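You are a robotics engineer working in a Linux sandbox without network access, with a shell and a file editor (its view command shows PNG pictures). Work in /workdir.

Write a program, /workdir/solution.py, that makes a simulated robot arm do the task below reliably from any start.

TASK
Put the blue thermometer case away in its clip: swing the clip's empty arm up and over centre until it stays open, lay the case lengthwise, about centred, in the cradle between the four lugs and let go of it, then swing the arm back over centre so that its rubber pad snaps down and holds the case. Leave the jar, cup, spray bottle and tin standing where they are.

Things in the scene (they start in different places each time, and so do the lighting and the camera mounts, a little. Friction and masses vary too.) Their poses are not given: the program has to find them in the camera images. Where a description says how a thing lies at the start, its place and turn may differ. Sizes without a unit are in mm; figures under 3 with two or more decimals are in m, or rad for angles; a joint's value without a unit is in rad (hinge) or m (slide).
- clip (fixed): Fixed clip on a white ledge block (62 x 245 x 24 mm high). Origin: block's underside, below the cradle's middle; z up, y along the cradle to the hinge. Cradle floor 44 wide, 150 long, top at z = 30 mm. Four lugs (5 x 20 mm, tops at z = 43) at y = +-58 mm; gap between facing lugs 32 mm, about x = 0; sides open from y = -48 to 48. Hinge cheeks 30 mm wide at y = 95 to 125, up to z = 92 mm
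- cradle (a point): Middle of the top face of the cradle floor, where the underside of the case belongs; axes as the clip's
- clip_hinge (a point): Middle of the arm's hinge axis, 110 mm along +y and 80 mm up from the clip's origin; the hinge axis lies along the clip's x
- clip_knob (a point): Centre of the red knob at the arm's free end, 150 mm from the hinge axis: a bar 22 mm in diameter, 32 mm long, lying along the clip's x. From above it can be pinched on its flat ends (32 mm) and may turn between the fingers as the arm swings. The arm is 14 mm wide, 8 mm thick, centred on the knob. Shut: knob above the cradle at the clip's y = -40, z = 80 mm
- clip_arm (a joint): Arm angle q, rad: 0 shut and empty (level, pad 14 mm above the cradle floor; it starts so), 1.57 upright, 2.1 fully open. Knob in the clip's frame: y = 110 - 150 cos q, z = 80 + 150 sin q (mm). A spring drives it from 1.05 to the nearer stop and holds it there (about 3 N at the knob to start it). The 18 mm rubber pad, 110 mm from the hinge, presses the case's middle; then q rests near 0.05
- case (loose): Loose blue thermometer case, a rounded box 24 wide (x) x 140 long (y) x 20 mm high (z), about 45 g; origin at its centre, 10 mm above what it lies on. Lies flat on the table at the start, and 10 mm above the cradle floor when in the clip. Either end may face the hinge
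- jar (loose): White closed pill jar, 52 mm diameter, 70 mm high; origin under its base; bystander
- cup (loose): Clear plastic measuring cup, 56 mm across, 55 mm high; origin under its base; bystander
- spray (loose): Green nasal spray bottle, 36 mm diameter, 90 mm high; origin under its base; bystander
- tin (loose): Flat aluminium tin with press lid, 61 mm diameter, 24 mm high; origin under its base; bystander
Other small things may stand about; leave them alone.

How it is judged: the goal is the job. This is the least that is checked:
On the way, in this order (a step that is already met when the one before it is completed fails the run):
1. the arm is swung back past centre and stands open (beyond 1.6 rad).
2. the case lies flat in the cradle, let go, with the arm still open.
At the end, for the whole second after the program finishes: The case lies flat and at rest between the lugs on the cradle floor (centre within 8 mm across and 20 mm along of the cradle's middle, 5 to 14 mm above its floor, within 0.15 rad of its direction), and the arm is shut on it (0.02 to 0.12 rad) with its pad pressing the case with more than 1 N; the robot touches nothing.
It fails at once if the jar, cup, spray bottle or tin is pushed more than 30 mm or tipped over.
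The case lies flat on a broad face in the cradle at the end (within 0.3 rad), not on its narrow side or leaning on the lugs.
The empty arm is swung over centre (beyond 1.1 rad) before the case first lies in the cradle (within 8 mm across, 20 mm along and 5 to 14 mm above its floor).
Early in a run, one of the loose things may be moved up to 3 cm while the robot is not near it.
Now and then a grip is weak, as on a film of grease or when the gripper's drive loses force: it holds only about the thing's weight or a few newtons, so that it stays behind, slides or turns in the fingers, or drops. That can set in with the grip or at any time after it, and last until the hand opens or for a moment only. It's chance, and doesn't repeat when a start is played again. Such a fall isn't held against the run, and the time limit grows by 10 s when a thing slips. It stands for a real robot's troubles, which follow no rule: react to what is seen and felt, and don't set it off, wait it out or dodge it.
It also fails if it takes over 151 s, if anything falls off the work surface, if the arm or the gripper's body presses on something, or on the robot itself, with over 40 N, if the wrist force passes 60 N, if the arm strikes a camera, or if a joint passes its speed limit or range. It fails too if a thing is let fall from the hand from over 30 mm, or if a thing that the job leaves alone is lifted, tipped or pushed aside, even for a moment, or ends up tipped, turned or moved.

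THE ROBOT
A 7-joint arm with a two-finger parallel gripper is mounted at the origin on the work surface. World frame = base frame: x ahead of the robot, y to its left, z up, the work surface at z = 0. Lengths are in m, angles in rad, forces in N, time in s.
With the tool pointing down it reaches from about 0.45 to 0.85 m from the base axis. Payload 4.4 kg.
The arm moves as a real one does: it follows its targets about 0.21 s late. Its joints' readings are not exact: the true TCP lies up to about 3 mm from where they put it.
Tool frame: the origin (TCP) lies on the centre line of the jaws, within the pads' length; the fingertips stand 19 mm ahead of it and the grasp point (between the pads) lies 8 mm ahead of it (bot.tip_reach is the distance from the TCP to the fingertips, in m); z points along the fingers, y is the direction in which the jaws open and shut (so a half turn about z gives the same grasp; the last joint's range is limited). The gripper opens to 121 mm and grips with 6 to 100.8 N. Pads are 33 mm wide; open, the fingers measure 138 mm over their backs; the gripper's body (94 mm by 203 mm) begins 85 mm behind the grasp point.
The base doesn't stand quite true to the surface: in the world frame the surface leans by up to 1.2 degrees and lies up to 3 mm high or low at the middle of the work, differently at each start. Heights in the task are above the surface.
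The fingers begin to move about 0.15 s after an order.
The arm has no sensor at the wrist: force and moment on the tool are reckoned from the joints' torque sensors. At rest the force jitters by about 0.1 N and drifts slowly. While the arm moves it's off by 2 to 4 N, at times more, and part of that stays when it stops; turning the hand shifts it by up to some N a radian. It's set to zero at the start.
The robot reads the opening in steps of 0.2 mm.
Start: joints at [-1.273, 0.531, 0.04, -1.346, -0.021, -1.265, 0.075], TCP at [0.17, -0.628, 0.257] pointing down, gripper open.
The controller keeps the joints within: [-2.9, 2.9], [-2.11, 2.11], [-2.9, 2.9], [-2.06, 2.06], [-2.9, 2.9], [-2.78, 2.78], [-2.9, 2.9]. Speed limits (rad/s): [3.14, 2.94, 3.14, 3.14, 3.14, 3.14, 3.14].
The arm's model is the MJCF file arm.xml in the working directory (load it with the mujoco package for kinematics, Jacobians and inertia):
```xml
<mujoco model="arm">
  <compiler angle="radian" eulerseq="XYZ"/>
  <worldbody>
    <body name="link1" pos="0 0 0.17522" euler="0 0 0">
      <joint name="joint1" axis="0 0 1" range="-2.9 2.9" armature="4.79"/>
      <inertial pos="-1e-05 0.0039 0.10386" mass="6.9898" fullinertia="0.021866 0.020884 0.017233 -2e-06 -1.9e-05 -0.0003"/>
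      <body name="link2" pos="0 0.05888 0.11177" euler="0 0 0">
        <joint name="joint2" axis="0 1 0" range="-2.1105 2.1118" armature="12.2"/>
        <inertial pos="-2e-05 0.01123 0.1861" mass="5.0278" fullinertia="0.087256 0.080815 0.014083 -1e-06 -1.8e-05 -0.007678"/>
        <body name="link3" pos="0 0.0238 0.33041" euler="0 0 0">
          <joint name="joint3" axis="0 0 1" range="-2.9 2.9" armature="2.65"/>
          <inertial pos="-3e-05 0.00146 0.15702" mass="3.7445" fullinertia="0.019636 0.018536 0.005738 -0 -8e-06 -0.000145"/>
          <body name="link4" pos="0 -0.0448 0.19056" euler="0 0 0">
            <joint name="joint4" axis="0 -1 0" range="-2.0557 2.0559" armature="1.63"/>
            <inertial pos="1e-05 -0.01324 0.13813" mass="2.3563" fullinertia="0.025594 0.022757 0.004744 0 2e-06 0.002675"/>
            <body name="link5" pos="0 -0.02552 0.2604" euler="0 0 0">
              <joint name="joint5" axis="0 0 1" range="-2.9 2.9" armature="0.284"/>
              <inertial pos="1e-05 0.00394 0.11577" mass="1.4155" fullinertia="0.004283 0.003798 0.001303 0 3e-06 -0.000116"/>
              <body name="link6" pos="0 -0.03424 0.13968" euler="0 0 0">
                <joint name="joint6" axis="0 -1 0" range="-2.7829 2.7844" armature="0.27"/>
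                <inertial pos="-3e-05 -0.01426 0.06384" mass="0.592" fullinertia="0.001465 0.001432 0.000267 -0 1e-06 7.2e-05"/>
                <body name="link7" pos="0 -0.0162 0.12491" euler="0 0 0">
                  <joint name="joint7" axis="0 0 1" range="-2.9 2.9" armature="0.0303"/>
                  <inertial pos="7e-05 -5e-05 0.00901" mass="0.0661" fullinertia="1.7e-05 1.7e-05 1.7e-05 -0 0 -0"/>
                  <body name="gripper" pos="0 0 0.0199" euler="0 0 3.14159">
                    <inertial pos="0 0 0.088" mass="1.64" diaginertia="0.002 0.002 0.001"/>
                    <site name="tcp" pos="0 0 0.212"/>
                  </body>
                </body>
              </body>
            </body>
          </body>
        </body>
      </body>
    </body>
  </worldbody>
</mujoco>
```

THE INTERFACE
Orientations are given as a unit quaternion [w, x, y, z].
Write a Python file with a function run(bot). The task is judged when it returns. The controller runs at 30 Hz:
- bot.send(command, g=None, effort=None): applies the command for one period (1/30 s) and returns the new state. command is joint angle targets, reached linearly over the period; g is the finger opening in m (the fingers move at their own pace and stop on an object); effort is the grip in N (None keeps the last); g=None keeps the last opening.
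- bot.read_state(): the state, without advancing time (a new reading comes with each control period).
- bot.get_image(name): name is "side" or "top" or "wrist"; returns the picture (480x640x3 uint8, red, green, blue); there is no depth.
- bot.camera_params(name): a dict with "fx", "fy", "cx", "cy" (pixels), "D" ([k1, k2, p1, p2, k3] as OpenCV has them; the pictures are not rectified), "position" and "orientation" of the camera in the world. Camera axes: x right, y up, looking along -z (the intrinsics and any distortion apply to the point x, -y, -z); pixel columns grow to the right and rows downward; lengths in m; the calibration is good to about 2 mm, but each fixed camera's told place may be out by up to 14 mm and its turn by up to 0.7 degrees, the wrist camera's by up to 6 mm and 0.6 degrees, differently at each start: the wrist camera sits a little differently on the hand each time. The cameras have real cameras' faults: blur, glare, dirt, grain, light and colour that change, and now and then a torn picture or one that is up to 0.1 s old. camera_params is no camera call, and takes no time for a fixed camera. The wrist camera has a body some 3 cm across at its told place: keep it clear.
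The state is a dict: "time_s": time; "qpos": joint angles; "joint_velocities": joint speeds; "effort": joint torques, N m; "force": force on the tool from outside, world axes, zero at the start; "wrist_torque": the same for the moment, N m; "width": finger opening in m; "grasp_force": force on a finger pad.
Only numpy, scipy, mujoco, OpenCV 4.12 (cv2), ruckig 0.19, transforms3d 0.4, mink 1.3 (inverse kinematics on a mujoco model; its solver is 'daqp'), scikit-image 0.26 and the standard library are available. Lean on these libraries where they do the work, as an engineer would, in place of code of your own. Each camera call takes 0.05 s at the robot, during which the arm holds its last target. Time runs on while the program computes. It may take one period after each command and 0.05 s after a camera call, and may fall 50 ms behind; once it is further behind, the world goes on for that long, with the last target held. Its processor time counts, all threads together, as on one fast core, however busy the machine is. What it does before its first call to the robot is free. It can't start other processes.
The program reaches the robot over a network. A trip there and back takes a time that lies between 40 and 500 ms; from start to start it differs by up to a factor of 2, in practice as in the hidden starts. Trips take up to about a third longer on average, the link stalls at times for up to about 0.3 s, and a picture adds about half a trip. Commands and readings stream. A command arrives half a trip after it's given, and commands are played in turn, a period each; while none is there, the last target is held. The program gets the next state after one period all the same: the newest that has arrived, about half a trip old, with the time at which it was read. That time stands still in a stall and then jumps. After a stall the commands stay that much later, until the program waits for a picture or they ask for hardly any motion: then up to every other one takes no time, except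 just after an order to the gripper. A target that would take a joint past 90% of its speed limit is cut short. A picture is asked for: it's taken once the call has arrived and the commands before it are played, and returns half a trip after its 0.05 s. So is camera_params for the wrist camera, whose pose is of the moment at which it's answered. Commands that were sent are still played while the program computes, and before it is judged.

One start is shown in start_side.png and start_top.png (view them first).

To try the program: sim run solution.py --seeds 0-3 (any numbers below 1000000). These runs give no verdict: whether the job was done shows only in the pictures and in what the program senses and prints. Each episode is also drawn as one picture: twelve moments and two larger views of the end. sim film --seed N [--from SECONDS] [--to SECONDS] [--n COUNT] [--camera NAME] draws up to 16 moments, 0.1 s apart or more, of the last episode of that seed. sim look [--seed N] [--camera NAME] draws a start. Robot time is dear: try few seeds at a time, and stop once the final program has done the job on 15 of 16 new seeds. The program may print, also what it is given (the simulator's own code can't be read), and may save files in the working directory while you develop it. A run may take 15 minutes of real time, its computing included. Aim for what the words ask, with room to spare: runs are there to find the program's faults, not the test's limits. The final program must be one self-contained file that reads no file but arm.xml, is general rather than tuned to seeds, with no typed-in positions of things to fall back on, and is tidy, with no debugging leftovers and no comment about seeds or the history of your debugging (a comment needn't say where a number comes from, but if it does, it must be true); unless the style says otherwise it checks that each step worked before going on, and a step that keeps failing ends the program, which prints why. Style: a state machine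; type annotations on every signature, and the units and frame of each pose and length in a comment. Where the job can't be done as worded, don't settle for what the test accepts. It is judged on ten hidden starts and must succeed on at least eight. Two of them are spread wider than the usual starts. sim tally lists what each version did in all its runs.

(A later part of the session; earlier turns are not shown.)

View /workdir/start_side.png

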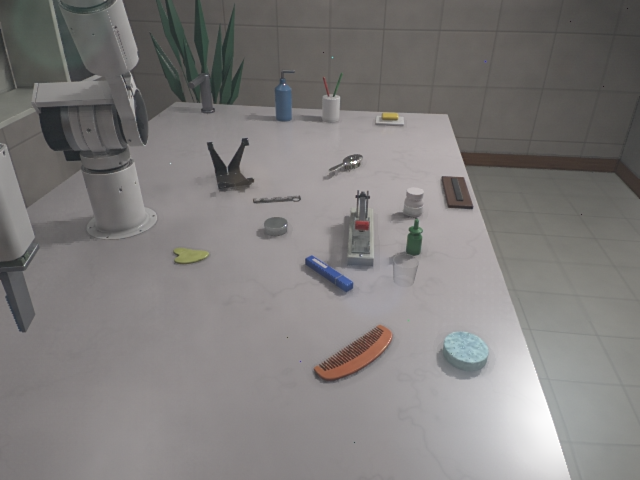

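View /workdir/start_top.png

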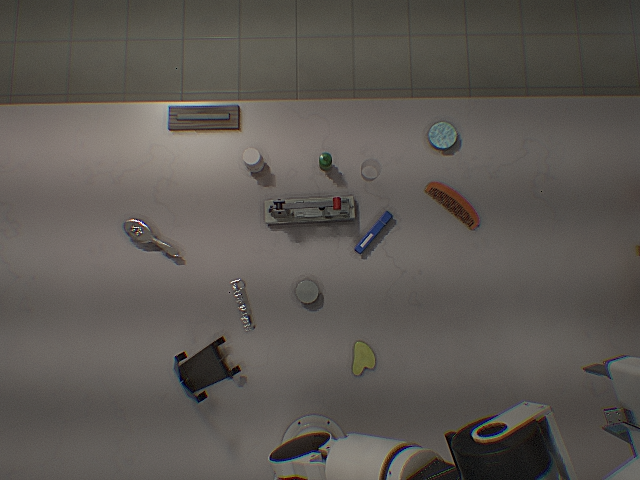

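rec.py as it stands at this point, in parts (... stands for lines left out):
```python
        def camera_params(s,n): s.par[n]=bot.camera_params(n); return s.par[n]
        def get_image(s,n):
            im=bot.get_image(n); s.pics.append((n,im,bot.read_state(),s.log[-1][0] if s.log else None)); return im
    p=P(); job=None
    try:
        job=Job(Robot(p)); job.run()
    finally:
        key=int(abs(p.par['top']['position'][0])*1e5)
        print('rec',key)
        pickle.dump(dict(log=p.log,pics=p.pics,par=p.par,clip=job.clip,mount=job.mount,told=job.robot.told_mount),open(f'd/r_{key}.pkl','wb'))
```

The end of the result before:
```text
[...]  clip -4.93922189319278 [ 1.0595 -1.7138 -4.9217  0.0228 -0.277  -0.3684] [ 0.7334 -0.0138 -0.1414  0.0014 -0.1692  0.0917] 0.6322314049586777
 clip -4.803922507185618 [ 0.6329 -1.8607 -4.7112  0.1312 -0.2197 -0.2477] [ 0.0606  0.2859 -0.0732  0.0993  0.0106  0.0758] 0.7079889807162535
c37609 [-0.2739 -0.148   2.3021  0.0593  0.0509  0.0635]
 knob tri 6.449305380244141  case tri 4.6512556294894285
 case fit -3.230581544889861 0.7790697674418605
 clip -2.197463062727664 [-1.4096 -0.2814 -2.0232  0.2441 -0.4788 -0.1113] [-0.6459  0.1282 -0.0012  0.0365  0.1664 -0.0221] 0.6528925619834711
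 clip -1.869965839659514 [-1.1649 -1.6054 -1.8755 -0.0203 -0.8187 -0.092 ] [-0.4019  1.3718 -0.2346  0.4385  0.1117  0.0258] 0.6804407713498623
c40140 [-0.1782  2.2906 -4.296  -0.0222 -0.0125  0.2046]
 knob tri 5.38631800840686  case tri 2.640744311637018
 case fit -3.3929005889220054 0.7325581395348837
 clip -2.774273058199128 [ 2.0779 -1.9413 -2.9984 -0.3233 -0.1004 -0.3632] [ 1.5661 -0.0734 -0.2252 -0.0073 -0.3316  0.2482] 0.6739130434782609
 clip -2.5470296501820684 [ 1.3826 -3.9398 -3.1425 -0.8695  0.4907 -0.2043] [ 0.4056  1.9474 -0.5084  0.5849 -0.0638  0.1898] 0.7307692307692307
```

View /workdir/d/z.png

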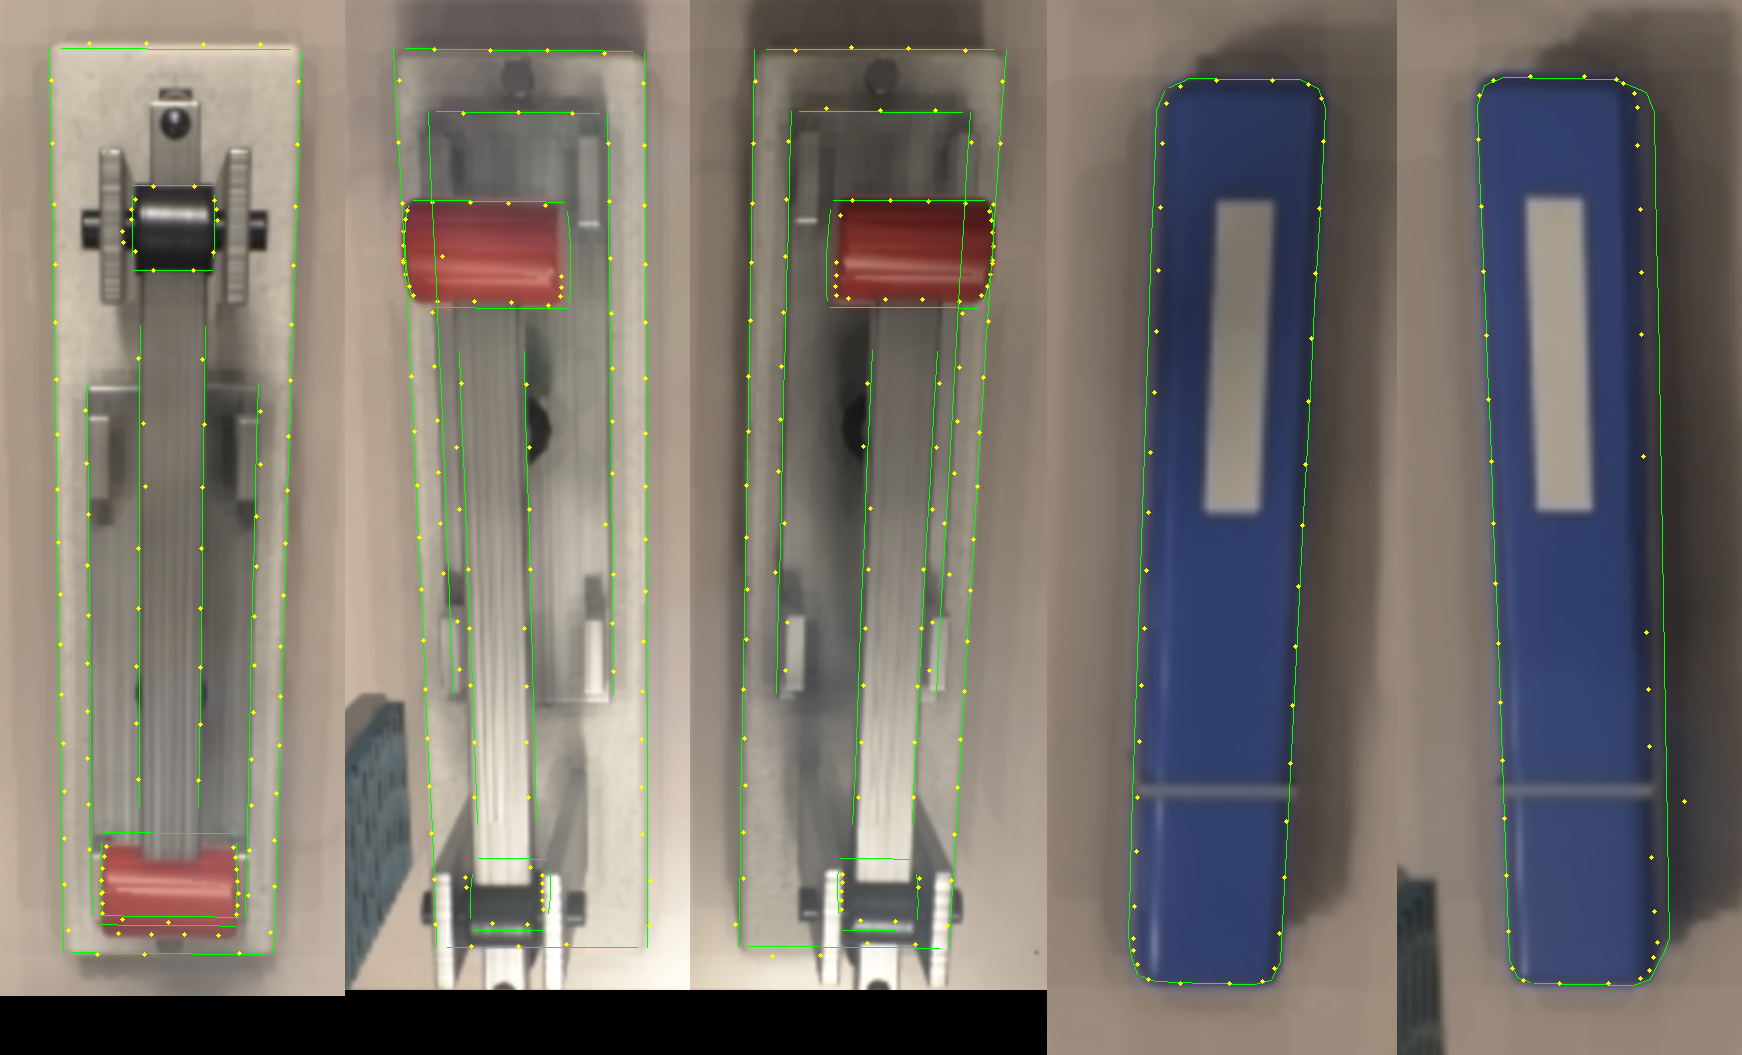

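```bash
cd /workdir; python - <<'E'
s=open('part1.py').read()
a=s.index('class Shape(NamedTuple)'); b=s.index('def finger_shape')
s=s[:a]+'''class Shape(NamedTuple):
    """Something with visible edges (m, in the frame of the body it belongs to)."""
    look: str  # "red", "blue" or "dark" inside its edges, or "any"
    solid: Array | None = None  # (n, 3): a convex solid, of which the outline is seen
    edges: Array | None = None  # (n, 2, 3): fixed edges, the inside to their right in the picture
    hidden_by: tuple[Array, ...] = ()  # convex solids that may cover it


def plate(x0: float, x1: float, y0: float, y1: float, z: float) -> Array:
    """Edges (n, 2, 3; m) of a level rectangle that is seen from above."""
    corners = np.array([(x0, y0, z), (x0, y1, z), (x1, y1, z), (x1, y0, z)])
    return pieces(np.stack([corners, np.roll(corners, -1, axis=0)], axis=1))


def knob_shape(angle: float) -> Shape:
    """The knob (clip frame) at an arm angle (rad). Only its upper half shows red from above."""
    rims = bar(knob_at(angle), KNOB_LENGTH, KNOB_RADIUS)
    return Shape("red", solid=rims[rims[:, 2] > knob_at(angle)[2] - 0.001])


def case_shape(size: Array = CASE_SIZE, hidden_by: tuple[Array, ...] = ()) -> Shape:
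    """The case (case frame) as a rounded box of a size (m). Only its upper part shows blue from above."""
    rays = box((-1, 0, 1), (-1, 0, 1), (0, 1))
    rays = rays[np.any(rays, axis=1)]
    ball = CASE_ROUNDING * rays / np.linalg.norm(rays, axis=1, keepdims=True)
    x, y, z = size / 2 - CASE_ROUNDING
    core = box((-x, x), (-y, y), (CASE_CUT, z))
    return Shape("blue", solid=(core[:, None] + ball).reshape(-1, 3), hidden_by=hidden_by)


# The shut clip as seen from above (m, clip frame).
KNOB_SOLID = bar(knob_at(0.0), KNOB_LENGTH, KNOB_RADIUS)
ARM_SOLID = box((-0.007, 0.007), (-0.040, 0.135), (0.076, 0.084))
HINGE_SOLID = box((-0.018, 0.018), (0.095, 0.125), (0.024, 0.092))
BARREL = bar(HINGE, 0.018, 0.009)
SHUT_CLIP = [
    knob_shape(0.0),
    Shape("dark", solid=BARREL[BARREL[:, 2] > 0.083]),
    Shape("any", edges=np.concatenate([plate(-0.016, -0.0115, 0.095, 0.125, 0.092),
                                       plate(0.0115, 0.016, 0.095, 0.125, 0.092)])),  # cheeks
    Shape("any", edges=plate(-0.007, 0.007, -0.040, 0.110, 0.084), hidden_by=(KNOB_SOLID, HINGE_SOLID)),  # arm
    Shape("any", edges=plate(-0.022, 0.022, -0.075, 0.075, FLOOR_TOP),
          hidden_by=(KNOB_SOLID, ARM_SOLID, HINGE_SOLID)),  # cradle floor
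    Shape("any", edges=plate(-0.031, 0.031, -0.090, 0.155, 0.024),
          hidden_by=(KNOB_SOLID, ARM_SOLID, HINGE_SOLID)),  # block
]


'''+s[b:]
s=s.replace("CASE_ROUNDING = 0.004\n","CASE_ROUNDING = 0.004\nCASE_CUT = 0.0\n")
s=s.replace('''    def clear(self, mount: Array) -> Array:
        """Mask of the pixels that the hand does not cover."""''','''    def clear(self, mount: Array, solids: Iterable[Array] = ()) -> Array:
        """Mask of the pixels that neither the hand nor other solids (m, world frame) cover."""''')
s=s.replace('''        for solid in [] if self.opening is None else hand_solids(self.opening):
            hull = cv2.convexHull(self.pixels(apply(self.carrier, solid), mount).astype(np.int32))
            cv2.fillConvexPoly(mask, hull, 0)
            cv2.polylines(mask, [hull], True, 0, 9)''','''        hand = [] if self.opening is None else [apply(self.carrier, s) for s in hand_solids(self.opening)]
        for solid in [*hand, *solids]:
            hull = cv2.convexHull(np.rint(self.pixels(solid, mount)).astype(np.int32))
            cv2.fillConvexPoly(mask, hull, 0)
            cv2.polylines(mask, [hull], True, 0, 5)''')
s=s.replace('''        ends = np.rint(view.pixels(apply(pose, edges), mount)).astype(int)
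        columns, rows = np.clip(ends[..., 0], 0, 639), np.clip(ends[..., 1], 0, 479)
        edges = edges[view.clear(mount)[rows, columns].all(axis=1)]''','''        clear = view.clear(mount, [apply(pose, solid) for solid in shape.hidden_by])
        ends = np.rint(view.pixels(apply(pose, edges), mount)).astype(int)
        columns, rows = np.clip(ends, 0, np.array(clear.shape[::-1]) - 1).transpose(2, 0, 1)
        edges = edges[clear[rows, columns].all(axis=1)]''')
a=s.index('def fit(shapes'); b=s.index('def best_placement')
s=s[:a]+'''def fit(shapes: list[Shape], pose: Array, spread: Iterable[float], views: list[View], mount: Array,
        reaches: Iterable[int], told_mount: Array | None = None) -> Fit:
    """Move a body from a guessed pose (world) until its shapes lie on the edges in the views.

    spread is how far the guess may be out (3 m and 3 rad, body frame) and reaches are the
    search distances (px) of the rounds. Blur and rounded edges make an outline look a little
    small or large, so each shape has a fitted inset (px). Given told_mount (tool frame), the
    wrist camera's mount is fitted too, with the fully open fingers as its marks.
    """
    count = len(shapes)
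    sigma = np.r_[np.full(count, 1.0), spread]
    x = np.zeros(len(sigma))  # the unknowns, each in units of its sigma: insets, pose, mount
    if told_mount is not None:
        error = np.linalg.inv(told_mount) @ mount
        sigma = np.r_[sigma, MOUNT_SPREAD]
        x = np.r_[x, error[:3, 3], Rotation.from_matrix(error[:3, :3]).as_rotvec()] / sigma

    def unpack(scaled: Array) -> tuple[Array, Array]:
        v = (scaled * sigma)[count:]
        return pose @ pose_of(v[:3], v[3:6]), mount if told_mount is None else told_mount @ pose_of(v[6:9], v[9:])

    def misses(scaled: Array, group: list[tuple[int, Matches]]) -> Array:
        body, camera = unpack(scaled)
        gaps = []
        for index, m in group:
            carrier, inset = (body, scaled[index]) if index < count else (m.view.carrier, 0.0)
            gaps.append(((m.view.pixels(apply(carrier, m.points), camera) - m.targets) * m.normals).sum(axis=1) - inset)
        return np.concatenate(gaps)

    def residuals(step: Array, start: Array, group: list[tuple[int, Matches]], weights: Array, scale: float) -> Array:
        miss = misses(start + step, group) / scale
        return np.r_[weights * np.sign(miss) * np.sqrt(np.log1p(miss ** 2)), start + step]

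    support = 0.0
    for reach in reaches:
        body, camera = unpack(x)
        group = [(i, match(shape, body, view, camera, reach)) for view in views for i, shape in enumerate(shapes)]
        if told_mount is not None:
            group += [(count, match(FINGERS, view.carrier, view, camera, reach)) for view in views]
        group = [(i, m) for i, m in group if m is not None]
        if not group:
            break
        weights = np.concatenate([m.weights for _, m in group])
        x = x + least_squares(residuals, np.zeros_like(x), args=(x, group, weights, 0.3 * reach), max_nfev=6).x
        counted = np.concatenate([np.full(len(m.points), i < count or not shapes) for i, m in group])
        on_edge = (np.abs(misses(x, group)) < 1.5) & (weights > 0.1)
        support = float(on_edge[counted].mean()) if counted.any() else 0.0
    global INS; INS = x[:count]
    return Fit(*unpack(x), support)


'''+s[b:]
s=s.replace("    on_hand: bool\n","").replace("Matches(view, shape is FINGERS, points","Matches(view, points")
s=s.replace("CLIP_SPREAD = (","MOUNT_SPREAD = (0.003, 0.003, 0.003, 0.006, 0.006, 0.006)\nCLIP_SPREAD = (")
s=s.replace("    return best_placement(SHUT_CLIP[2], poses, view, mount)","    return best_placement(Shape(\"any\", edges=np.concatenate([s.edges for s in SHUT_CLIP[3:]])), poses, view, mount)")
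open('part1.py','w').write(s)
E
sh mk.sh; cat > t10.py <<'E'
from t9 import *
import time
D={k:load(k) for k in truth}
for rr in (.003,.004):
 for cut in (-.006,-.002,0.001,.004):
  S.CASE_CUT=cut; S.CASE_ROUNDING=rr; o=[]
  for k,(tk,tc) in truth.items():
    r=D[k]; V=r['V']; mt=r['mount']
    c=S.find_cases(V[5],mt)[0]; G=S.fit([S.case_shape()],c,S.LOOSE_SPREAD,V[5:7],mt,(10,5,3,2)); o.append((G.pose[2,3]*1000-(tc-10),G.support,S.INS[0],np.degrees(G.pose[2,1])))
  print(rr,cut,*np.array(o).T.round(2))
ims=[]
for k,(tk,tc) in truth.items():
    r=D[k]; V=r['V']; mt=r['mount']
    P=S.level_pose(r['clip'][:3,3],S.heading(r['clip']))
    for vs in (V[3:5],V[2:5]):
      t=time.process_time()
      F=S.fit(S.SHUT_CLIP[:2],P,S.CLIP_SPREAD,vs,mt,(12,6,3),r['told']); z0=S.apply(F.pose,S.knob_at(0))[2]*1000-(tk-11)
      F=S.fit(S.SHUT_CLIP,F.pose,S.CLIP_SPREAD,vs,F.mount,(4,3,2),r['told']); print(k,np.array([z0,S.apply(F.pose,S.knob_at(0))[2]*1000-(tk-11)]).round(1),dv(P,F.pose).round(2),dv(mt,F.mount).round(2),round(F.support,2),S.INS.round(1),round(time.process_time()-t,2))
    if k in('c36887','c40140'): ims+=[overlay(S,r['im'][i],V[i],F.mount,[(s,F.pose) for s in S.SHUT_CLIP]) for i in (2,3,4)]
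tile(ims,12,'d/z.png')
E
python t10.py
```

View /workdir/d/z.png

```text
0.003 -0.006 [1.81 2.1  2.85 1.93] [0.9  0.94 0.89 0.87] [1.93 1.65 1.84 1.69] [-0.43 -0.54  0.2  -0.39]
0.003 -0.002 [0.46 0.68 1.54 0.77] [1.   1.   0.97 0.99] [1.6  1.28 1.54 1.39] [-0.43 -0.56  0.12 -0.44]
0.003 0.001 [-0.53 -0.37  0.54 -0.23] [1.   1.   0.99 1.  ] [1.3  1.01 1.29 1.13] [-0.41 -0.62  0.11 -0.43]
0.003 0.004 [-1.62 -1.48 -0.47 -1.19] [1. 1. 1. 1.] [1.01 0.75 1.03 0.92] [-0.38 -0.64  0.06 -0.5 ]
0.004 -0.006 [2.45 2.68 3.46 2.55] [1.   1.   0.99 0.98] [1.84 1.55 1.76 1.6 ] [-0.49 -0.6   0.18 -0.5 ]
0.004 -0.002 [1.23 1.33 2.15 1.43] [1. 1. 1. 1.] [1.49 1.16 1.44 1.28] [-0.49 -0.62  0.05 -0.49]
0.004 0.001 [0.2  0.28 1.22 0.46] [1. 1. 1. 1.] [1.17 0.9  1.18 1.04] [-0.43 -0.67  0.05 -0.5 ]
0.004 0.004 [-0.85 -0.79  0.23 -0.42] [1. 1. 1. 1.] [0.9  0.64 0.94 0.85] [-0.46 -0.73  0.   -0.58]
c38872 [-0.2 -0.6] [-0.67 -1.27  7.05  0.12  0.77 -0.48] [ 0.81  0.02 -0.19  0.02 -0.16  0.13] 0.73 [ 1.2  0.1 -0.4  0.5  0.   0.8] 0.3
c38872 [-0.1 -0.8] [-1.08 -2.2   6.98  0.33  1.03 -0.3 ] [-0.06  1.05 -0.37  0.33  0.05  0.08] 0.77 [ 1.4 -0.1 -0.5  0.4  0.1  0.8] 0.44
c36887 [ 0.4 -1. ] [ 1.08 -1.16  9.43  0.91 -0.22 -0.35] [ 0.77  0.27 -0.19  0.09 -0.18  0.1 ] 0.8 [ 1.5 -0.3 -1.3  1.  -0.8  0.6] 0.3
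c36887 [ 0.3 -1.1] [ 0.67 -1.07  9.4   0.98 -0.14 -0.31] [ 0.21  0.27 -0.07  0.1  -0.02  0.1 ] 0.84 [ 1.3 -0.2 -1.1  0.7 -0.7  1. ] 0.43
c37609 [-0.1 -2.4] [-1.45 -0.49  5.35  0.76 -0.85 -0.04] [-0.83  0.33  0.    0.1   0.22 -0.01] 0.74 [1.3 0.4 0.3 0.  0.5 0.1] 0.29
c37609 [-0.1 -0.4] [-1.1  -1.98  6.96  0.25 -1.1  -0.1 ] [-0.24  1.33 -0.27  0.42  0.06  0.01] 0.74 [1.5 0.2 0.1 0.6 0.2 0.1] 0.43
c40140 [-1.1 -2.2] [ 1.92 -2.04  4.98  0.48  0.61 -0.3 ] [ 2.11  0.29 -0.36  0.11 -0.46  0.27] 0.86 [ 1.7 -0.3 -1.2 -0.8  0.   0.2] 0.29
c40140 [-0.4 -1.4] [ 1.09 -3.7   5.25 -0.28  0.81 -0.3 ] [ 0.76  1.79 -0.31  0.55 -0.11  0.31] 0.82 [ 1.5 -0.1 -0.8 -0.5  0.1  0.7] 0.42
```

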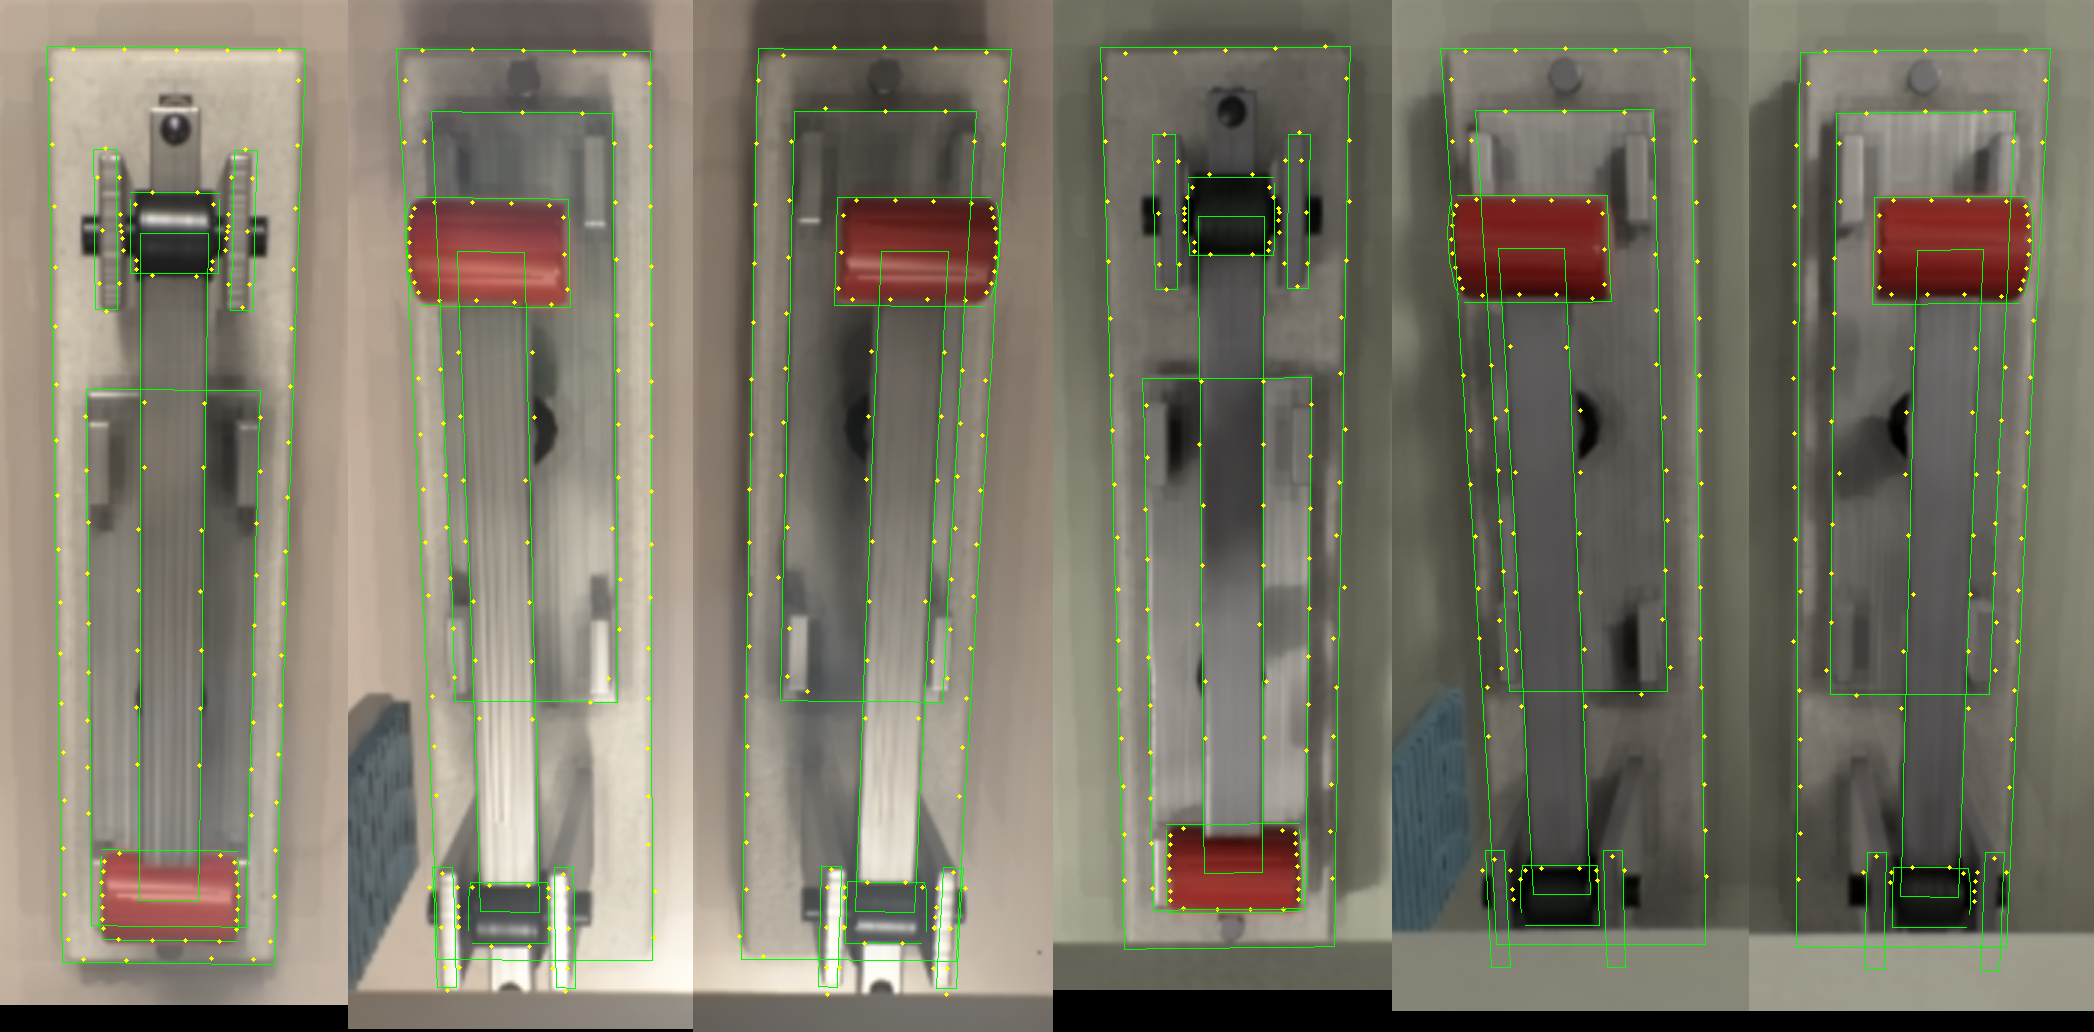

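```bash
cd /workdir; python - <<'E'
s=open('part1.py').read()
def rep(a,b):
    global s
    assert a in s,a
    s=s.replace(a,b)
rep("CASE_CUT = 0.0\n","")
rep("(CASE_CUT, z))","(0.002, z))")
rep('''def case_shape(size: Array = CASE_SIZE, hidden_by: tuple[Array, ...] = ()) -> Shape:
    """The case (case frame) as a rounded box of a size (m). Only its upper part shows blue from above."""''','''def case_shape() -> Shape:
    """The case (case frame) as a rounded box. Only its upper part shows blue from above."""''')
rep("x, y, z = size / 2","x, y, z = CASE_SIZE / 2")
rep(".reshape(-1, 3), hidden_by=hidden_by)",".reshape(-1, 3))")
rep("FINGERS = finger_shape()","FINGERS = finger_shape()\nCASE = case_shape()")
rep("    global INS; INS = x[:count]\n    return Fit(*unpack(x), support)","    return Fit(*unpack(x), support, x[:count])")
rep("edges in the pictures\n\n","edges in the pictures\n    insets: Array  # px by which each shape looks smaller than its model\n\n")
rep("FLOOR_TOP, LUG_TOP = 0.030, 0.043\nARM_OPEN, ARM_ON_CASE = 2.1, 0.05","FLOOR_TOP = 0.030\nLUG_Y = 0.058\nARM_OPEN = 2.1")
rep("GRIP_FORCE = 14.0  # N\n","KNOB_FORCE, CASE_FORCE = 14.0, 10.0  # N: grips light enough to slide before anything is strained\nTOUCH_FORCE = 2.5  # N\n")
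rep("TIME_LIMIT = 145.0  # s: no step is begun later","RETRY_SHIFTS = (0.0, 0.02, -0.02)  # m sideways: repeated pictures get past dirt and glare\nTIME_LIMIT = 144.0  # s: no step is begun later")
rep('''    def blobs(self, look: str, mount: Array) -> list[tuple[Array, float]]:
        """Outlines (n, 2; px) of red or blue patches, found at several strengths of colour."""''','''    def blobs(self, look: str, mount: Array) -> list[tuple[Array, float]]:
        """Outlines (n, 2; px) of red or blue patches, each with the strength of colour it was cut at."""''')
rep('''        for level in (0.20, 0.12, 0.07, 0.04):''','''        gap = 3 if self.opening is None else 7  # px across which parts of a patch are joined
        for level in (0.20, 0.12, 0.07, 0.04):''')
rep("np.ones((7, 7) if self.opening else (3, 3), np.uint8)","np.ones((gap, gap), np.uint8)")
rep('''    the camera itself, with the identity for a mount, for a fixed one.
''','''    the camera itself, with the identity for a mount, for a fixed one. opening (m) is the gap
    between the fingers in a wrist picture.
''')
open('part1.py','w').write(s)

s=open('part2.py').read()
a=s.index('def fit_case'); b=s.index('def arm_angle'); s=s[:a]+s[b:]
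rep('''    track = view.pixels(apply(clip, [knob_at(a) for a in angles]), mount)
    depths = apply(np.linalg.inv(view.carrier @ mount) @ clip, [knob_at(a) for a in angles])[:, 2]
    widths = view.lens.matrix[0, 0] * KNOB_LENGTH / depths
''','''    knobs = apply(np.linalg.inv(view.carrier @ mount) @ clip, [knob_at(a) for a in angles])  # camera frame
    track = view.lens.project(knobs)
    widths = view.lens.matrix[0, 0] * KNOB_LENGTH / knobs[:, 2]  # px
''')
rep("self.effort = GRIP_FORCE","self.effort = KNOB_FORCE  # N")
rep('''    def follow(self''','''    def settle(self) -> None:
        """Wait until the arm has come to rest and its readings say so."""
        self.hold(SETTLE)
        self.bot.camera_params("wrist")  # answered only once the commands before it are played
        self.state = self.bot.read_state()

    def follow(self''')
rep('''    def grip(self) -> float:
        """Close the fingers, and return the width (m) at which they stop."""
        self.hold(SETTLE)
        before, self.opening = self.opening, 0.0''','''    def grip(self, force: float) -> float:
        """Close the fingers with a force (N), and return the width (m) at which they stop."""
        self.hold(SETTLE)
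        before, self.opening, self.effort = self.opening, 0.0, force''')
a=s.index('class Step(Enum)')
s=s[:a]+'''class Step(Enum):
    """States of the job."""
    CALIBRATE = auto()
    FIND_CLIP = auto()
    MEASURE_CLIP = auto()
    OPEN_ARM = auto()
    CHECK_OPEN = auto()
    FIND_CASE = auto()
    PICK_CASE = auto()
    LAY_CASE = auto()
    FREE_HAND = auto()
    CHECK_CASE = auto()
    SHUT_ARM = auto()
    CHECK_SHUT = auto()
    DONE = auto()


class Job:
    """The state machine. Each step's method returns the next step or raises Trouble."""

    def __init__(self, robot: Robot) -> None:
        self.robot = robot
        self.mount = robot.told_mount  # the wrist camera's pose (tool frame)
        self.clip = np.eye(4)  # pose (world frame)
        self.facing = -1.0  # the side of the clip on which the wrist camera is carried
        self.angle = 0.0  # rad: the clip arm's angle
        self.case = np.eye(4)  # pose (world frame) as last seen
        self.grasp = np.eye(4)  # tool pose (world frame) at which the case was gripped
        self.case_guesses: list[Array] = []  # poses (world frame) at which to look for the case
        self.view_shift = 0.0  # m along the tool's y, added to the places pictures are taken from
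        self.why = ""  # the last thing that went wrong
        # For each step: its method, and the step to go on with if it fails.
        self.steps: dict[Step, tuple[Callable[[], Step], Step]] = {
            Step.CALIBRATE: (self.calibrate, Step.CALIBRATE),
            Step.FIND_CLIP: (self.find_clip, Step.FIND_CLIP),
            Step.MEASURE_CLIP: (self.measure_clip, Step.FIND_CLIP),
            Step.OPEN_ARM: (self.open_arm, Step.CHECK_OPEN),
            Step.CHECK_OPEN: (self.check_open, Step.CHECK_OPEN),
            Step.FIND_CASE: (self.find_case, Step.FIND_CASE),
            Step.PICK_CASE: (self.pick_case, Step.FREE_HAND),
            Step.LAY_CASE: (self.lay_case, Step.FREE_HAND),
            Step.FREE_HAND: (self.free_hand, Step.FREE_HAND),
            Step.CHECK_CASE: (self.check_case, Step.FIND_CASE),
            Step.SHUT_ARM: (self.shut_arm, Step.CHECK_SHUT),
            Step.CHECK_SHUT: (self.check_shut, Step.CHECK_SHUT),
        }

    def run(self) -> None:
        """Work through the steps until the job is done, a step keeps failing or time is up."""
        step = Step.CALIBRATE
        tries: Counter[Step] = Counter()
        failures: Counter[Step] = Counter()
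        while step is not Step.DONE:
            now = self.robot.state["time_s"]
            if tries[step] == MAX_TRIES or now > TIME_LIMIT:
                limit = "time is up" if now > TIME_LIMIT else f"it was tried {MAX_TRIES} times"
                print(f"Stopped before {step.name}: {limit}. Last trouble: {self.why or 'none'}.")
                return
            print(f"{now:5.1f} s  {step.name}")
            tries[step] += 1
            self.view_shift = RETRY_SHIFTS[failures[step] % len(RETRY_SHIFTS)]
            action, fallback = self.steps[step]
            try:
                step = action()
            except Trouble as trouble:
                failures[step] += 1
                step = self.go_back(fallback, str(trouble))
        print(f"{self.robot.state['time_s']:5.1f} s  Done: the arm is shut on the case.")

    def go_back(self, step: Step, why: str) -> Step:
        """Note what went wrong, and return the step that puts it right."""
        self.why = why
        print(f"         trouble: {why}")
        return step

    # ------------------------------------------------------------------ getting about

    def over_clip(self, point: Iterable[float]) -> Array:
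        """Tool pose (world frame) with the TCP at a point (m, clip frame) and the jaws across the clip."""
        return self.clip @ hand_over(point, self.facing)

    def safe_height(self, start: Array, goal: Array) -> float:
        """TCP height (m, world frame) at which the hand can go between two poses (world frame)."""
        route = np.array([from_polar(values)[:2, 3] for values in np.linspace(polar(start), polar(goal), 15)])
        gap = np.linalg.norm(route - apply(self.clip, knob_at(ARM_OPEN))[:2], axis=1).min()
        return self.clip[2, 3] + (HIGH_TRAVEL if self.angle == ARM_OPEN and gap < OPEN_ARM_BERTH else LOW_TRAVEL)

    def travel(self, goal: Array, speed: float = 0.35, held: float | None = None) -> None:
        """Go to a pose (m, world frame) above whatever stands on the way; the rest as Robot.follow()."""
        height = self.safe_height(self.robot.tool, goal)
        self.robot.rise_to(height, min(speed, 0.25), held)
        if goal[2, 3] < height - 0.001:
            self.robot.move(pose_of((0.0, 0.0, height - goal[2, 3])) @ goal, speed, held)
            speed = min(speed, 0.2)
        self.robot.move(goal, speed, held)

    def back_out(self) -> None:
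        """Rise clear of everything near the hand, and only then open the fingers fully."""
        self.robot.rise_to(self.safe_height(self.robot.tool, self.robot.tool))
        self.robot.opening = FULL_OPENING

    def look_from(self, body: Array, point: Iterable[float], facing: float) -> View:
        """A wrist picture taken over a body (pose, world frame), or from the nearest safe pose in reach.

        point (m, body frame) gives the camera's x and the TCP's y and z.
        """
        tool = body @ hand_over(point, facing) @ pose_of((0.0, self.view_shift - self.mount[1, 3], 0.0))
        values = polar(tool)
        values[0] = np.clip(values[0], 0.40, 0.80)
        values[2] = max(values[2], self.safe_height(tool, tool))
        values[3] = np.clip(values[3], -2.6, 2.6)
        self.travel(from_polar(values))
        return self.robot.wrist_view()

    def facing_for(self, body: Array) -> float:
        """The facing over a body (pose, world frame) that is nearest to the one used over the clip."""
        wanted = twist_of(self.over_clip(SEAT))
        twists = {facing: twist_of(body @ hand_over((0, 0, 0), facing)) for facing in (-1.0, 1.0)}
        return min((f for f in twists if abs(twists[f]) < MAX_TWIST), key=lambda f: abs(twists[f] - wanted))

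    # ------------------------------------------------------------------ the clip

    def calibrate(self) -> Step:
        """Measure how the wrist camera sits on the hand."""
        found = find_mount(self.robot.wrist_view(), self.robot.told_mount)
        if found.support < 0.4:
            raise Trouble("the wrist camera does not see the fingers")
        self.mount = found.mount
        return Step.FIND_CLIP

    def find_clip(self) -> Step:
        """Find the knob with a fixed camera, and the rest of the clip from above the knob."""
        for name in ("top", "side"):
            view = self.robot.fixed_view(name)
            self.case_guesses = self.case_guesses or find_cases(view, np.eye(4))[:1]
            for knob in find_knobs(view, np.eye(4))[:2]:
                across = level_pose((*knob[:2], 0.0), np.arctan2(knob[1], knob[0]) + np.pi / 2)
                close = self.look_from(across, (0.0, 0.06, 0.26), -1.0)
                for seen in find_knobs(close, self.mount)[:2]:
                    guess = turn_clip_about(seen, close, self.mount)
                    found = fit(SHUT_CLIP, guess, CLIP_SPREAD, [close], self.mount, (3, 2))
                    if found.support > 0.45:
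                        self.clip = found.pose
                        return Step.MEASURE_CLIP
        raise Trouble("no camera sees the clip")

    def measure_clip(self) -> Step:
        """Fit the clip and the camera's mount to three pictures.

        The first is half a turn from the others, which tells the mount's error from the clip's
        place; the other two are from either side, which gives the height.
        """
        guess = level_pose((*self.clip[:2, 3], 0.0), heading(self.clip))
        self.facing = -1.0 if abs(twist_of(guess @ hand_over(SEAT, -1.0))) < MAX_TWIST else 1.0
        views = [self.look_from(guess, (x, 0.032 - facing * 0.028, 0.18), facing)
                 for x, facing in ((0.0, -self.facing), (-0.045, self.facing), (0.045, self.facing))]
        told = self.robot.told_mount
        rough = fit(SHUT_CLIP[:2], guess, CLIP_SPREAD, views, self.mount, (14, 7, 3), told)
        guess = level_pose(rough.pose[:3, 3], heading(rough.pose))
        found = fit(SHUT_CLIP, guess, CLIP_SPREAD, views, rough.mount, (4, 3, 2), told)
        if found.support < 0.5:
            raise Trouble(f"only {found.support:.0%} of the clip's edges are where they should be")
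        self.clip, self.mount = found.pose, found.mount
        return Step.OPEN_ARM

    def swing(self, to: float) -> None:
        """Pinch the knob by its ends, take the arm to an angle (rad) and let the spring finish."""
        start = self.angle

        def path(s: float) -> Array:
            return self.over_clip(knob_at(start + s * (to - start)) + (0.0, 0.0, KNOB_DEPTH))

        self.robot.opening = KNOB_OPENING
        self.travel(path(0.0) @ pose_of((0.0, 0.0, -0.04)))
        self.robot.move(path(0.0), 0.08)
        width = self.robot.grip(KNOB_FORCE)
        self.angle = ARM_OPEN  # until the arm is seen again, the hand keeps clear of where it may stand
        if abs(width - KNOB_LENGTH) > 0.003:
            raise Trouble(f"the fingers closed to {width * 1000:.0f} mm, not on the knob")
        self.robot.follow(path, 0.09, held=width)
        self.robot.release(KNOB_OPENING)

    def look_at_arm(self, expect_open: bool) -> View:
        """Measure the arm's angle, looking first where it is expected. Returns the picture used."""
        if self.robot.opening == 0.0:
            self.robot.release(KNOB_OPENING)
        self.back_out()
        for is_open in (expect_open, not expect_open):
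            point = (0.0, 0.186, HIGH_TRAVEL) if is_open else (0.0, -0.04, 0.17)
            view = self.look_from(self.clip, point, self.facing)
            angle = arm_angle(self.clip, view, self.mount)
            if angle is not None:
                self.angle = ARM_OPEN if angle > 1.9 else angle
                print(f"         the clip's arm stands at {angle:.2f} rad")
                return view
        raise Trouble("the knob is not to be seen")

    def open_arm(self) -> Step:
        """Swing the arm up and over centre."""
        self.swing(OPEN_RELEASE)
        return Step.CHECK_OPEN

    def check_open(self) -> Step:
        """See that the arm stays open."""
        self.look_at_arm(expect_open=True)
        if self.angle != ARM_OPEN:
            return self.go_back(Step.OPEN_ARM, "the arm is not open")
        return Step.FIND_CASE

    def shut_arm(self) -> Step:
        """Swing the arm back over centre, and let its pad snap down on the case."""
        self.swing(SHUT_RELEASE)
        return Step.CHECK_SHUT

    def check_shut(self) -> Step:
        """See that the arm is down, with the case still seated under it."""
        view = self.look_at_arm(expect_open=False)
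        if self.angle == ARM_OPEN:
            return self.go_back(Step.SHUT_ARM, "the arm is still open")
        found = fit([CASE], self.case, SEATED_SPREAD, [view], self.mount, (6, 3, 2))
        if self.angle < 0.12 and found.support > 0.4 and self.is_seated(found.pose):
            return Step.DONE
        if self.view_shift == 0.0:
            raise Trouble("the case is not seen to be held, so a second picture is taken")
        self.case_guesses = [self.case]
        return self.go_back(Step.OPEN_ARM, "the case is not held as it should be")

    # ------------------------------------------------------------------ the case

    def is_seated(self, case: Array) -> bool:
        """Whether a pose of the case (world frame) is about centred, with both ends between the lugs."""
        local = np.linalg.inv(self.clip) @ case
        across = np.abs(apply(local, [(0, -LUG_Y, 0), (0, LUG_Y, 0)])[:, 0]).max()
        return bool(across < 0.0055 and abs(local[1, 3]) < 0.012 and abs(local[2, 3] - SEAT[2]) < 0.004)

    def case_candidates(self) -> Iterable[Array]:
        """Rough poses (world frame) where the case may be: earlier sightings first, then new ones."""
        while self.case_guesses:
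            yield self.case_guesses.pop(0)
        for name in ("side", "top"):
            yield from find_cases(self.robot.fixed_view(name), np.eye(4))[:1]
        yield self.clip @ pose_of(SEAT)
        yield self.case

    def measure_case(self, guess: Array) -> Fit | None:
        """Fit the case, near a guessed pose (world frame), to two pictures from either side of it."""
        views, rays = [], []
        for side in (-1, 1):
            along_clip = heading(self.clip) + wrap(heading(guess) - heading(self.clip), np.pi)
            ground = level_pose((*guess[:2, 3], self.clip[2, 3]), along_clip)
            facing = self.facing_for(ground)
            if views and (views[0].carrier @ self.mount - ground)[:3, 3] @ ground[:3, 0] * side > 0:
                side = -side
            view = self.look_from(ground, (side * 0.05, -facing * 0.03, 0.145), facing)
            seen = find_cases(view, self.mount, guess[2, 3])
            if not seen:
                return None
            guess = seen[0]
            camera = (view.carrier @ self.mount)[:3, 3]
            views.append(view)
            rays.append((camera, guess[:3, 3] - camera))
        (start_a, ray_a), (start_b, ray_b) = rays
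        reach = np.linalg.lstsq(np.c_[ray_a, -ray_b], start_b - start_a, rcond=None)[0]
        guess = level_pose(start_b + reach[1] * ray_b, heading(guess))
        return fit([CASE], guess, LOOSE_SPREAD, views, self.mount, (10, 5, 3, 2))

    def find_case(self) -> Step:
        """Find the case wherever it lies, and measure its pose from close by."""
        self.back_out()
        for guess in self.case_candidates():
            found = self.measure_case(guess)
            if found is not None and found.support > 0.6:
                self.case = found.pose
                broad_face_up = found.insets[0] < 2.4  # px: the narrow face looks about 3 px slimmer
                return Step.SHUT_ARM if broad_face_up and self.is_seated(self.case) else Step.PICK_CASE
        raise Trouble("no camera sees the case")

    def pick_case(self) -> Step:
        """Grip the case across its middle and lift it."""
        self.case_guesses = [self.case]
        slope = pose_of((0, 0, 0), (np.arcsin(self.case[2, 1]), 0, 0))
        frame = level_pose(self.case[:3, 3], heading(self.case)) @ slope
        self.grasp = frame @ hand_over((0.0, 0.0, CASE_DEPTH), self.facing_for(frame))
        if self.safe_height(self.grasp, self.grasp) > self.clip[2, 3] + LOW_TRAVEL:
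            raise Trouble("the case lies too close to the clip's open arm to be gripped")
        self.robot.opening = CASE_OPENING
        self.travel(self.grasp @ pose_of((0.0, 0.0, -0.035)))
        self.robot.move(self.grasp, 0.06)
        width = self.robot.grip(CASE_FORCE)
        if abs(width - CASE_SIZE[2]) < 0.001:
            raise Trouble("the case lies on its narrow side, and the hand cannot roll it over")
        if abs(width - CASE_SIZE[0]) > 0.002:
            raise Trouble(f"the fingers closed to {width * 1000:.0f} mm, not across the case")
        self.robot.rise_to(self.clip[2, 3] + LOW_TRAVEL, 0.12, held=width)
        return Step.LAY_CASE

    def set_down(self, tool: Array) -> None:
        """Lower the held case to about a tool pose (world frame) until it is felt to touch, and let go."""
        self.robot.move(tool @ pose_of((0.0, 0.0, -0.016)), 0.06, held=CASE_SIZE[0])
        free = self.robot.state["force"][2]
        for above in (0.002, 0.001, 0.0, -0.001):  # m
            self.robot.move(tool @ pose_of((0.0, 0.0, -above)), 0.02)
            self.robot.settle()
            if self.robot.state["force"][2] - free > TOUCH_FORCE:
                break
        self.robot.release(CASE_OPENING)

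    def lay_case(self) -> Step:
        """Carry the case over the cradle, see how it sits in the fingers, and set it down."""
        self.case_guesses = []
        seat = SEAT + (0.0, 0.0, CASE_DEPTH)
        self.travel(self.over_clip(seat + (0.0, 0.0, 0.05)), 0.25, held=CASE_SIZE[0])
        view = self.robot.wrist_view()
        if view.opening < CASE_SIZE[0] - SLIP_WIDTH:
            raise Trouble("it slipped out of the fingers")
        guess = view.carrier @ np.linalg.inv(hand_over((0.0, 0.0, CASE_DEPTH), self.facing))
        found = fit([CASE], guess, HELD_SPREAD, [view], self.mount, (14, 7, 3, 2))
        held = np.linalg.inv(guess) @ found.pose
        if found.support < 0.4 or abs(held[1, 3]) > 0.025 or abs(held[2, 1]) > 0.35:
            raise Trouble("the case has shifted in the fingers")
        self.set_down(self.over_clip(seat - (0.0, held[1, 3], 0.0)))
        return Step.CHECK_CASE

    def free_hand(self) -> Step:
        """After trouble with the case: let go, but first put it back if it is still held aloft."""
        self.robot.settle()
        if self.robot.opening == 0.0:
            tcp = self.robot.tool[:3, 3]
            rests = (self.grasp[:3, 3], apply(self.clip, SEAT + (0.0, 0.0, CASE_DEPTH)))
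            if self.robot.state["width"] > 0.010 and all(np.linalg.norm(tcp - rest) > 0.02 for rest in rests):
                self.travel(self.grasp @ pose_of((0.0, 0.0, -0.05)), 0.25)
                self.robot.move(self.grasp @ pose_of((0.0, 0.0, -0.003)), 0.03)
                self.case_guesses = [self.case]
            self.robot.release(CASE_OPENING)
        return Step.FIND_CASE

    def check_case(self) -> Step:
        """See that the case lies between the lugs."""
        self.back_out()
        view = self.look_from(self.clip, (0.0, -self.facing * 0.02, LOW_TRAVEL + 0.005), self.facing)
        self.case_guesses = find_cases(view, self.mount, apply(self.clip, SEAT)[2])[:1]
        if not self.case_guesses:
            raise Trouble("the case is not in the cradle")
        found = fit([CASE], self.case_guesses[0], SEATED_SPREAD, [view], self.mount, (6, 3, 2))
        if found.support < 0.6 or found.insets[0] > 2.4 or not self.is_seated(found.pose):
            raise Trouble("the case does not lie flat between the lugs")
        self.case = found.pose
        return Step.SHUT_ARM


def run(bot: Any) -> None:
    """Do the job."""
    Job(Robot(bot)).run()
'''
open('part2.py','w').write(s)
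s=open('part1.py').read()
rep("TIP_CLEARANCE = 0.006  # the fingertips stay this far above the case's underside","CASE_DEPTH = 0.015  # and the case's this far, which keeps the fingertips 6 mm above its underside\nKNOB_OPENING, CASE_OPENING = 0.054, 0.042")
rep("OPEN_RELEASE, SHUT","OPEN_ARM_BERTH = 0.145  # m from the open knob, seen from above, within which the hand travels high\nOPEN_RELEASE, SHUT")
open('part1.py','w').write(s)
s=open('rec.py').read()
rep("    p=P(); job=None\n","""    p=P(); job=None
    global fit
    _fit=fit; notes=[]
    def fit(shapes,*a,**k):
        f=_fit(shapes,*a,**k)
        if len(shapes)==1: notes.append(f"case {f.support:.2f} {f.insets.round(1)} {((np.linalg.inv(job.clip)@f.pose)[:3,3]*1000).round(1)} pitch {f.pose[2,1]:.2f}")
        else: notes.append(f"fit{len(shapes)} {f.support:.2f}")
        return f
""")
rep("print('rec',key)","print('rec',key,' | '.join(notes))")
open('rec.py','w').write(s)
E
sh mk.sh; sim run dev.py --seeds 0-3
```

```text
seed 0: stopped at 6.87 s: the program stopped with an error, or used up its computing time (6.87 s, 0.1 s of it while the program computed)
  peaks (forces smoothed over 0.04 s; joint_speed as a share of its limit): {'wrist_N': 1.43, 'joint_speed': 0.24}
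  printed:
    Traceback (most recent call last):
      File "/workdir/dev.py", line 1034, in run
        job=Job(Robot(p)); job.run()
                           ~~~~~~~^^
      File "/workdir/dev.py", line 722, in run
        step = action()
      File "/workdir/dev.py", line 798, in find_clip
        guess = turn_clip_about(seen, close, self.mount)
      File "/workdir/dev.py", line 460, in turn_clip_about
        return best_placement(Shape("any", edges=np.concatenate([s.edges for s in SHUT_CLIP[3:]])), poses, view, mount)
      File "/workdir/dev.py", line 412, in best_placement
        strength = view.slopes(shape.look, ends, 1)[0].max(axis=1)
                   ~~~~~~~~~~~^^^^^^^^^^^^^^^^^^^^^
      File "/workdir/dev.py", line 299, in slopes
        values = cv2.remap(self.layers[look], spots.reshape(len(ends), -1, 2), None, cv2.INTER_LINEAR,
    cv2.error: OpenCV(4.12.0) /io/opencv/modules/imgproc/src/imgwarp.cpp:1713: error: (-215:Assertion failed) dst.cols < SHRT_MAX && dst.rows < SHRT_MAX && src.cols < SHRT_MAX && src.rows < SHRT_MAX in function 'remap'
    
      0.0 s  CALIBRATE
      1.6 s  FIND_CLIP
    rec 37937 fit0 1.00
seed 1: stopped at 7.36 s: the program stopped with an error, or used up its computing time (7.36 s, 0.09 s of it while the program computed)
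  peaks (forces smoothed over 0.04 s; joint_speed as a share of its limit): {'wrist_N': 1.45, 'joint_speed': 0.19}
  printed:
    Traceback (most recent call last):
      File "/workdir/dev.py", line 1034, in run
        job=Job(Robot(p)); job.run()
                           ~~~~~~~^^
      File "/workdir/dev.py", line 722, in run
        step = action()
      File "/workdir/dev.py", line 798, in find_clip
        guess = turn_clip_about(seen, close, self.mount)
      File "/workdir/dev.py", line 460, in turn_clip_about
        return best_placement(Shape("any", edges=np.concatenate([s.edges for s in SHUT_CLIP[3:]])), poses, view, mount)
      File "/workdir/dev.py", line 412, in best_placement
        strength = view.slopes(shape.look, ends, 1)[0].max(axis=1)
                   ~~~~~~~~~~~^^^^^^^^^^^^^^^^^^^^^
      File "/workdir/dev.py", line 299, in slopes
        values = cv2.remap(self.layers[look], spots.reshape(len(ends), -1, 2), None, cv2.INTER_LINEAR,
    cv2.error: OpenCV(4.12.0) /io/opencv/modules/imgproc/src/imgwarp.cpp:1713: error: (-215:Assertion failed) dst.cols < SHRT_MAX && dst.rows < SHRT_MAX && src.cols < SHRT_MAX && src.rows < SHRT_MAX in function 'remap'
    
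      0.0 s  CALIBRATE
      1.6 s  FIND_CLIP
    rec 38872 fit0 1.00
seed 2: stopped at 6.35 s: the program stopped with an error, or used up its computing time (6.35 s, 0.09 s of it while the program computed)
  peaks (forces smoothed over 0.04 s; joint_speed as a share of its limit): {'wrist_N': 1.4, 'joint_speed': 0.2}
  printed:
    Traceback (most recent call last):
      File "/workdir/dev.py", line 1034, in run
        job=Job(Robot(p)); job.run()
                           ~~~~~~~^^
      File "/workdir/dev.py", line 722, in run
        step = action()
      File "/workdir/dev.py", line 798, in find_clip
        guess = turn_clip_about(seen, close, self.mount)
      File "/workdir/dev.py", line 460, in turn_clip_about
        return best_placement(Shape("any", edges=np.concatenate([s.edges for s in SHUT_CLIP[3:]])), poses, view, mount)
      File "/workdir/dev.py", line 412, in best_placement
        strength = view.slopes(shape.look, ends, 1)[0].max(axis=1)
                   ~~~~~~~~~~~^^^^^^^^^^^^^^^^^^^^^
      File "/workdir/dev.py", line 299, in slopes
        values = cv2.remap(self.layers[look], spots.reshape(len(ends), -1, 2), None, cv2.INTER_LINEAR,
    cv2.error: OpenCV(4.12.0) /io/opencv/modules/imgproc/src/imgwarp.cpp:1713: error: (-215:Assertion failed) dst.cols < SHRT_MAX && dst.rows < SHRT_MAX && src.cols < SHRT_MAX && src.rows < SHRT_MAX in function 'remap'
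    
      0.0 s  CALIBRATE
      1.3 s  FIND_CLIP
    rec 36887 fit0 1.00
seed 3: stopped at 7.12 s: the program stopped with an error, or used up its computing time (7.12 s, 0.11 s of it while the program computed)
  peaks (forces smoothed over 0.04 s; joint_speed as a share of its limit): {'wrist_N': 1.49, 'joint_speed': 0.23}
  printed:
    Traceback (most recent call last):
      File "/workdir/dev.py", line 1034, in run
        job=Job(Robot(p)); job.run()
                           ~~~~~~~^^
      File "/workdir/dev.py", line 722, in run
        step = action()
      File "/workdir/dev.py", line 798, in find_clip
        guess = turn_clip_about(seen, close, self.mount)
      File "/workdir/dev.py", line 460, in turn_clip_about
        return best_placement(Shape("any", edges=np.concatenate([s.edges for s in SHUT_CLIP[3:]])), poses, view, mount)
      File "/workdir/dev.py", line 412, in best_placement
        strength = view.slopes(shape.look, ends, 1)[0].max(axis=1)
                   ~~~~~~~~~~~^^^^^^^^^^^^^^^^^^^^^
      File "/workdir/dev.py", line 299, in slopes
        values = cv2.remap(self.layers[look], spots.reshape(len(ends), -1, 2), None, cv2.INTER_LINEAR,
    cv2.error: OpenCV(4.12.0) /io/opencv/modules/imgproc/src/imgwarp.cpp:1713: error: (-215:Assertion failed) dst.cols < SHRT_MAX && dst.rows < SHRT_MAX && src.cols < SHRT_MAX && src.rows < SHRT_MAX in function 'remap'
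    
      0.0 s  CALIBRATE
      1.7 s  FIND_CLIP
    rec 37609 fit0 1.00
seed 0 drawn, picture: /workdir/pics/film_14_0.png
seed 1 drawn, picture: /workdir/pics/film_14_1.png
seed 2 drawn, picture: /workdir/pics/film_14_2.png
seed 3 drawn, picture: /workdir/pics/film_14_3.png
4 run
```

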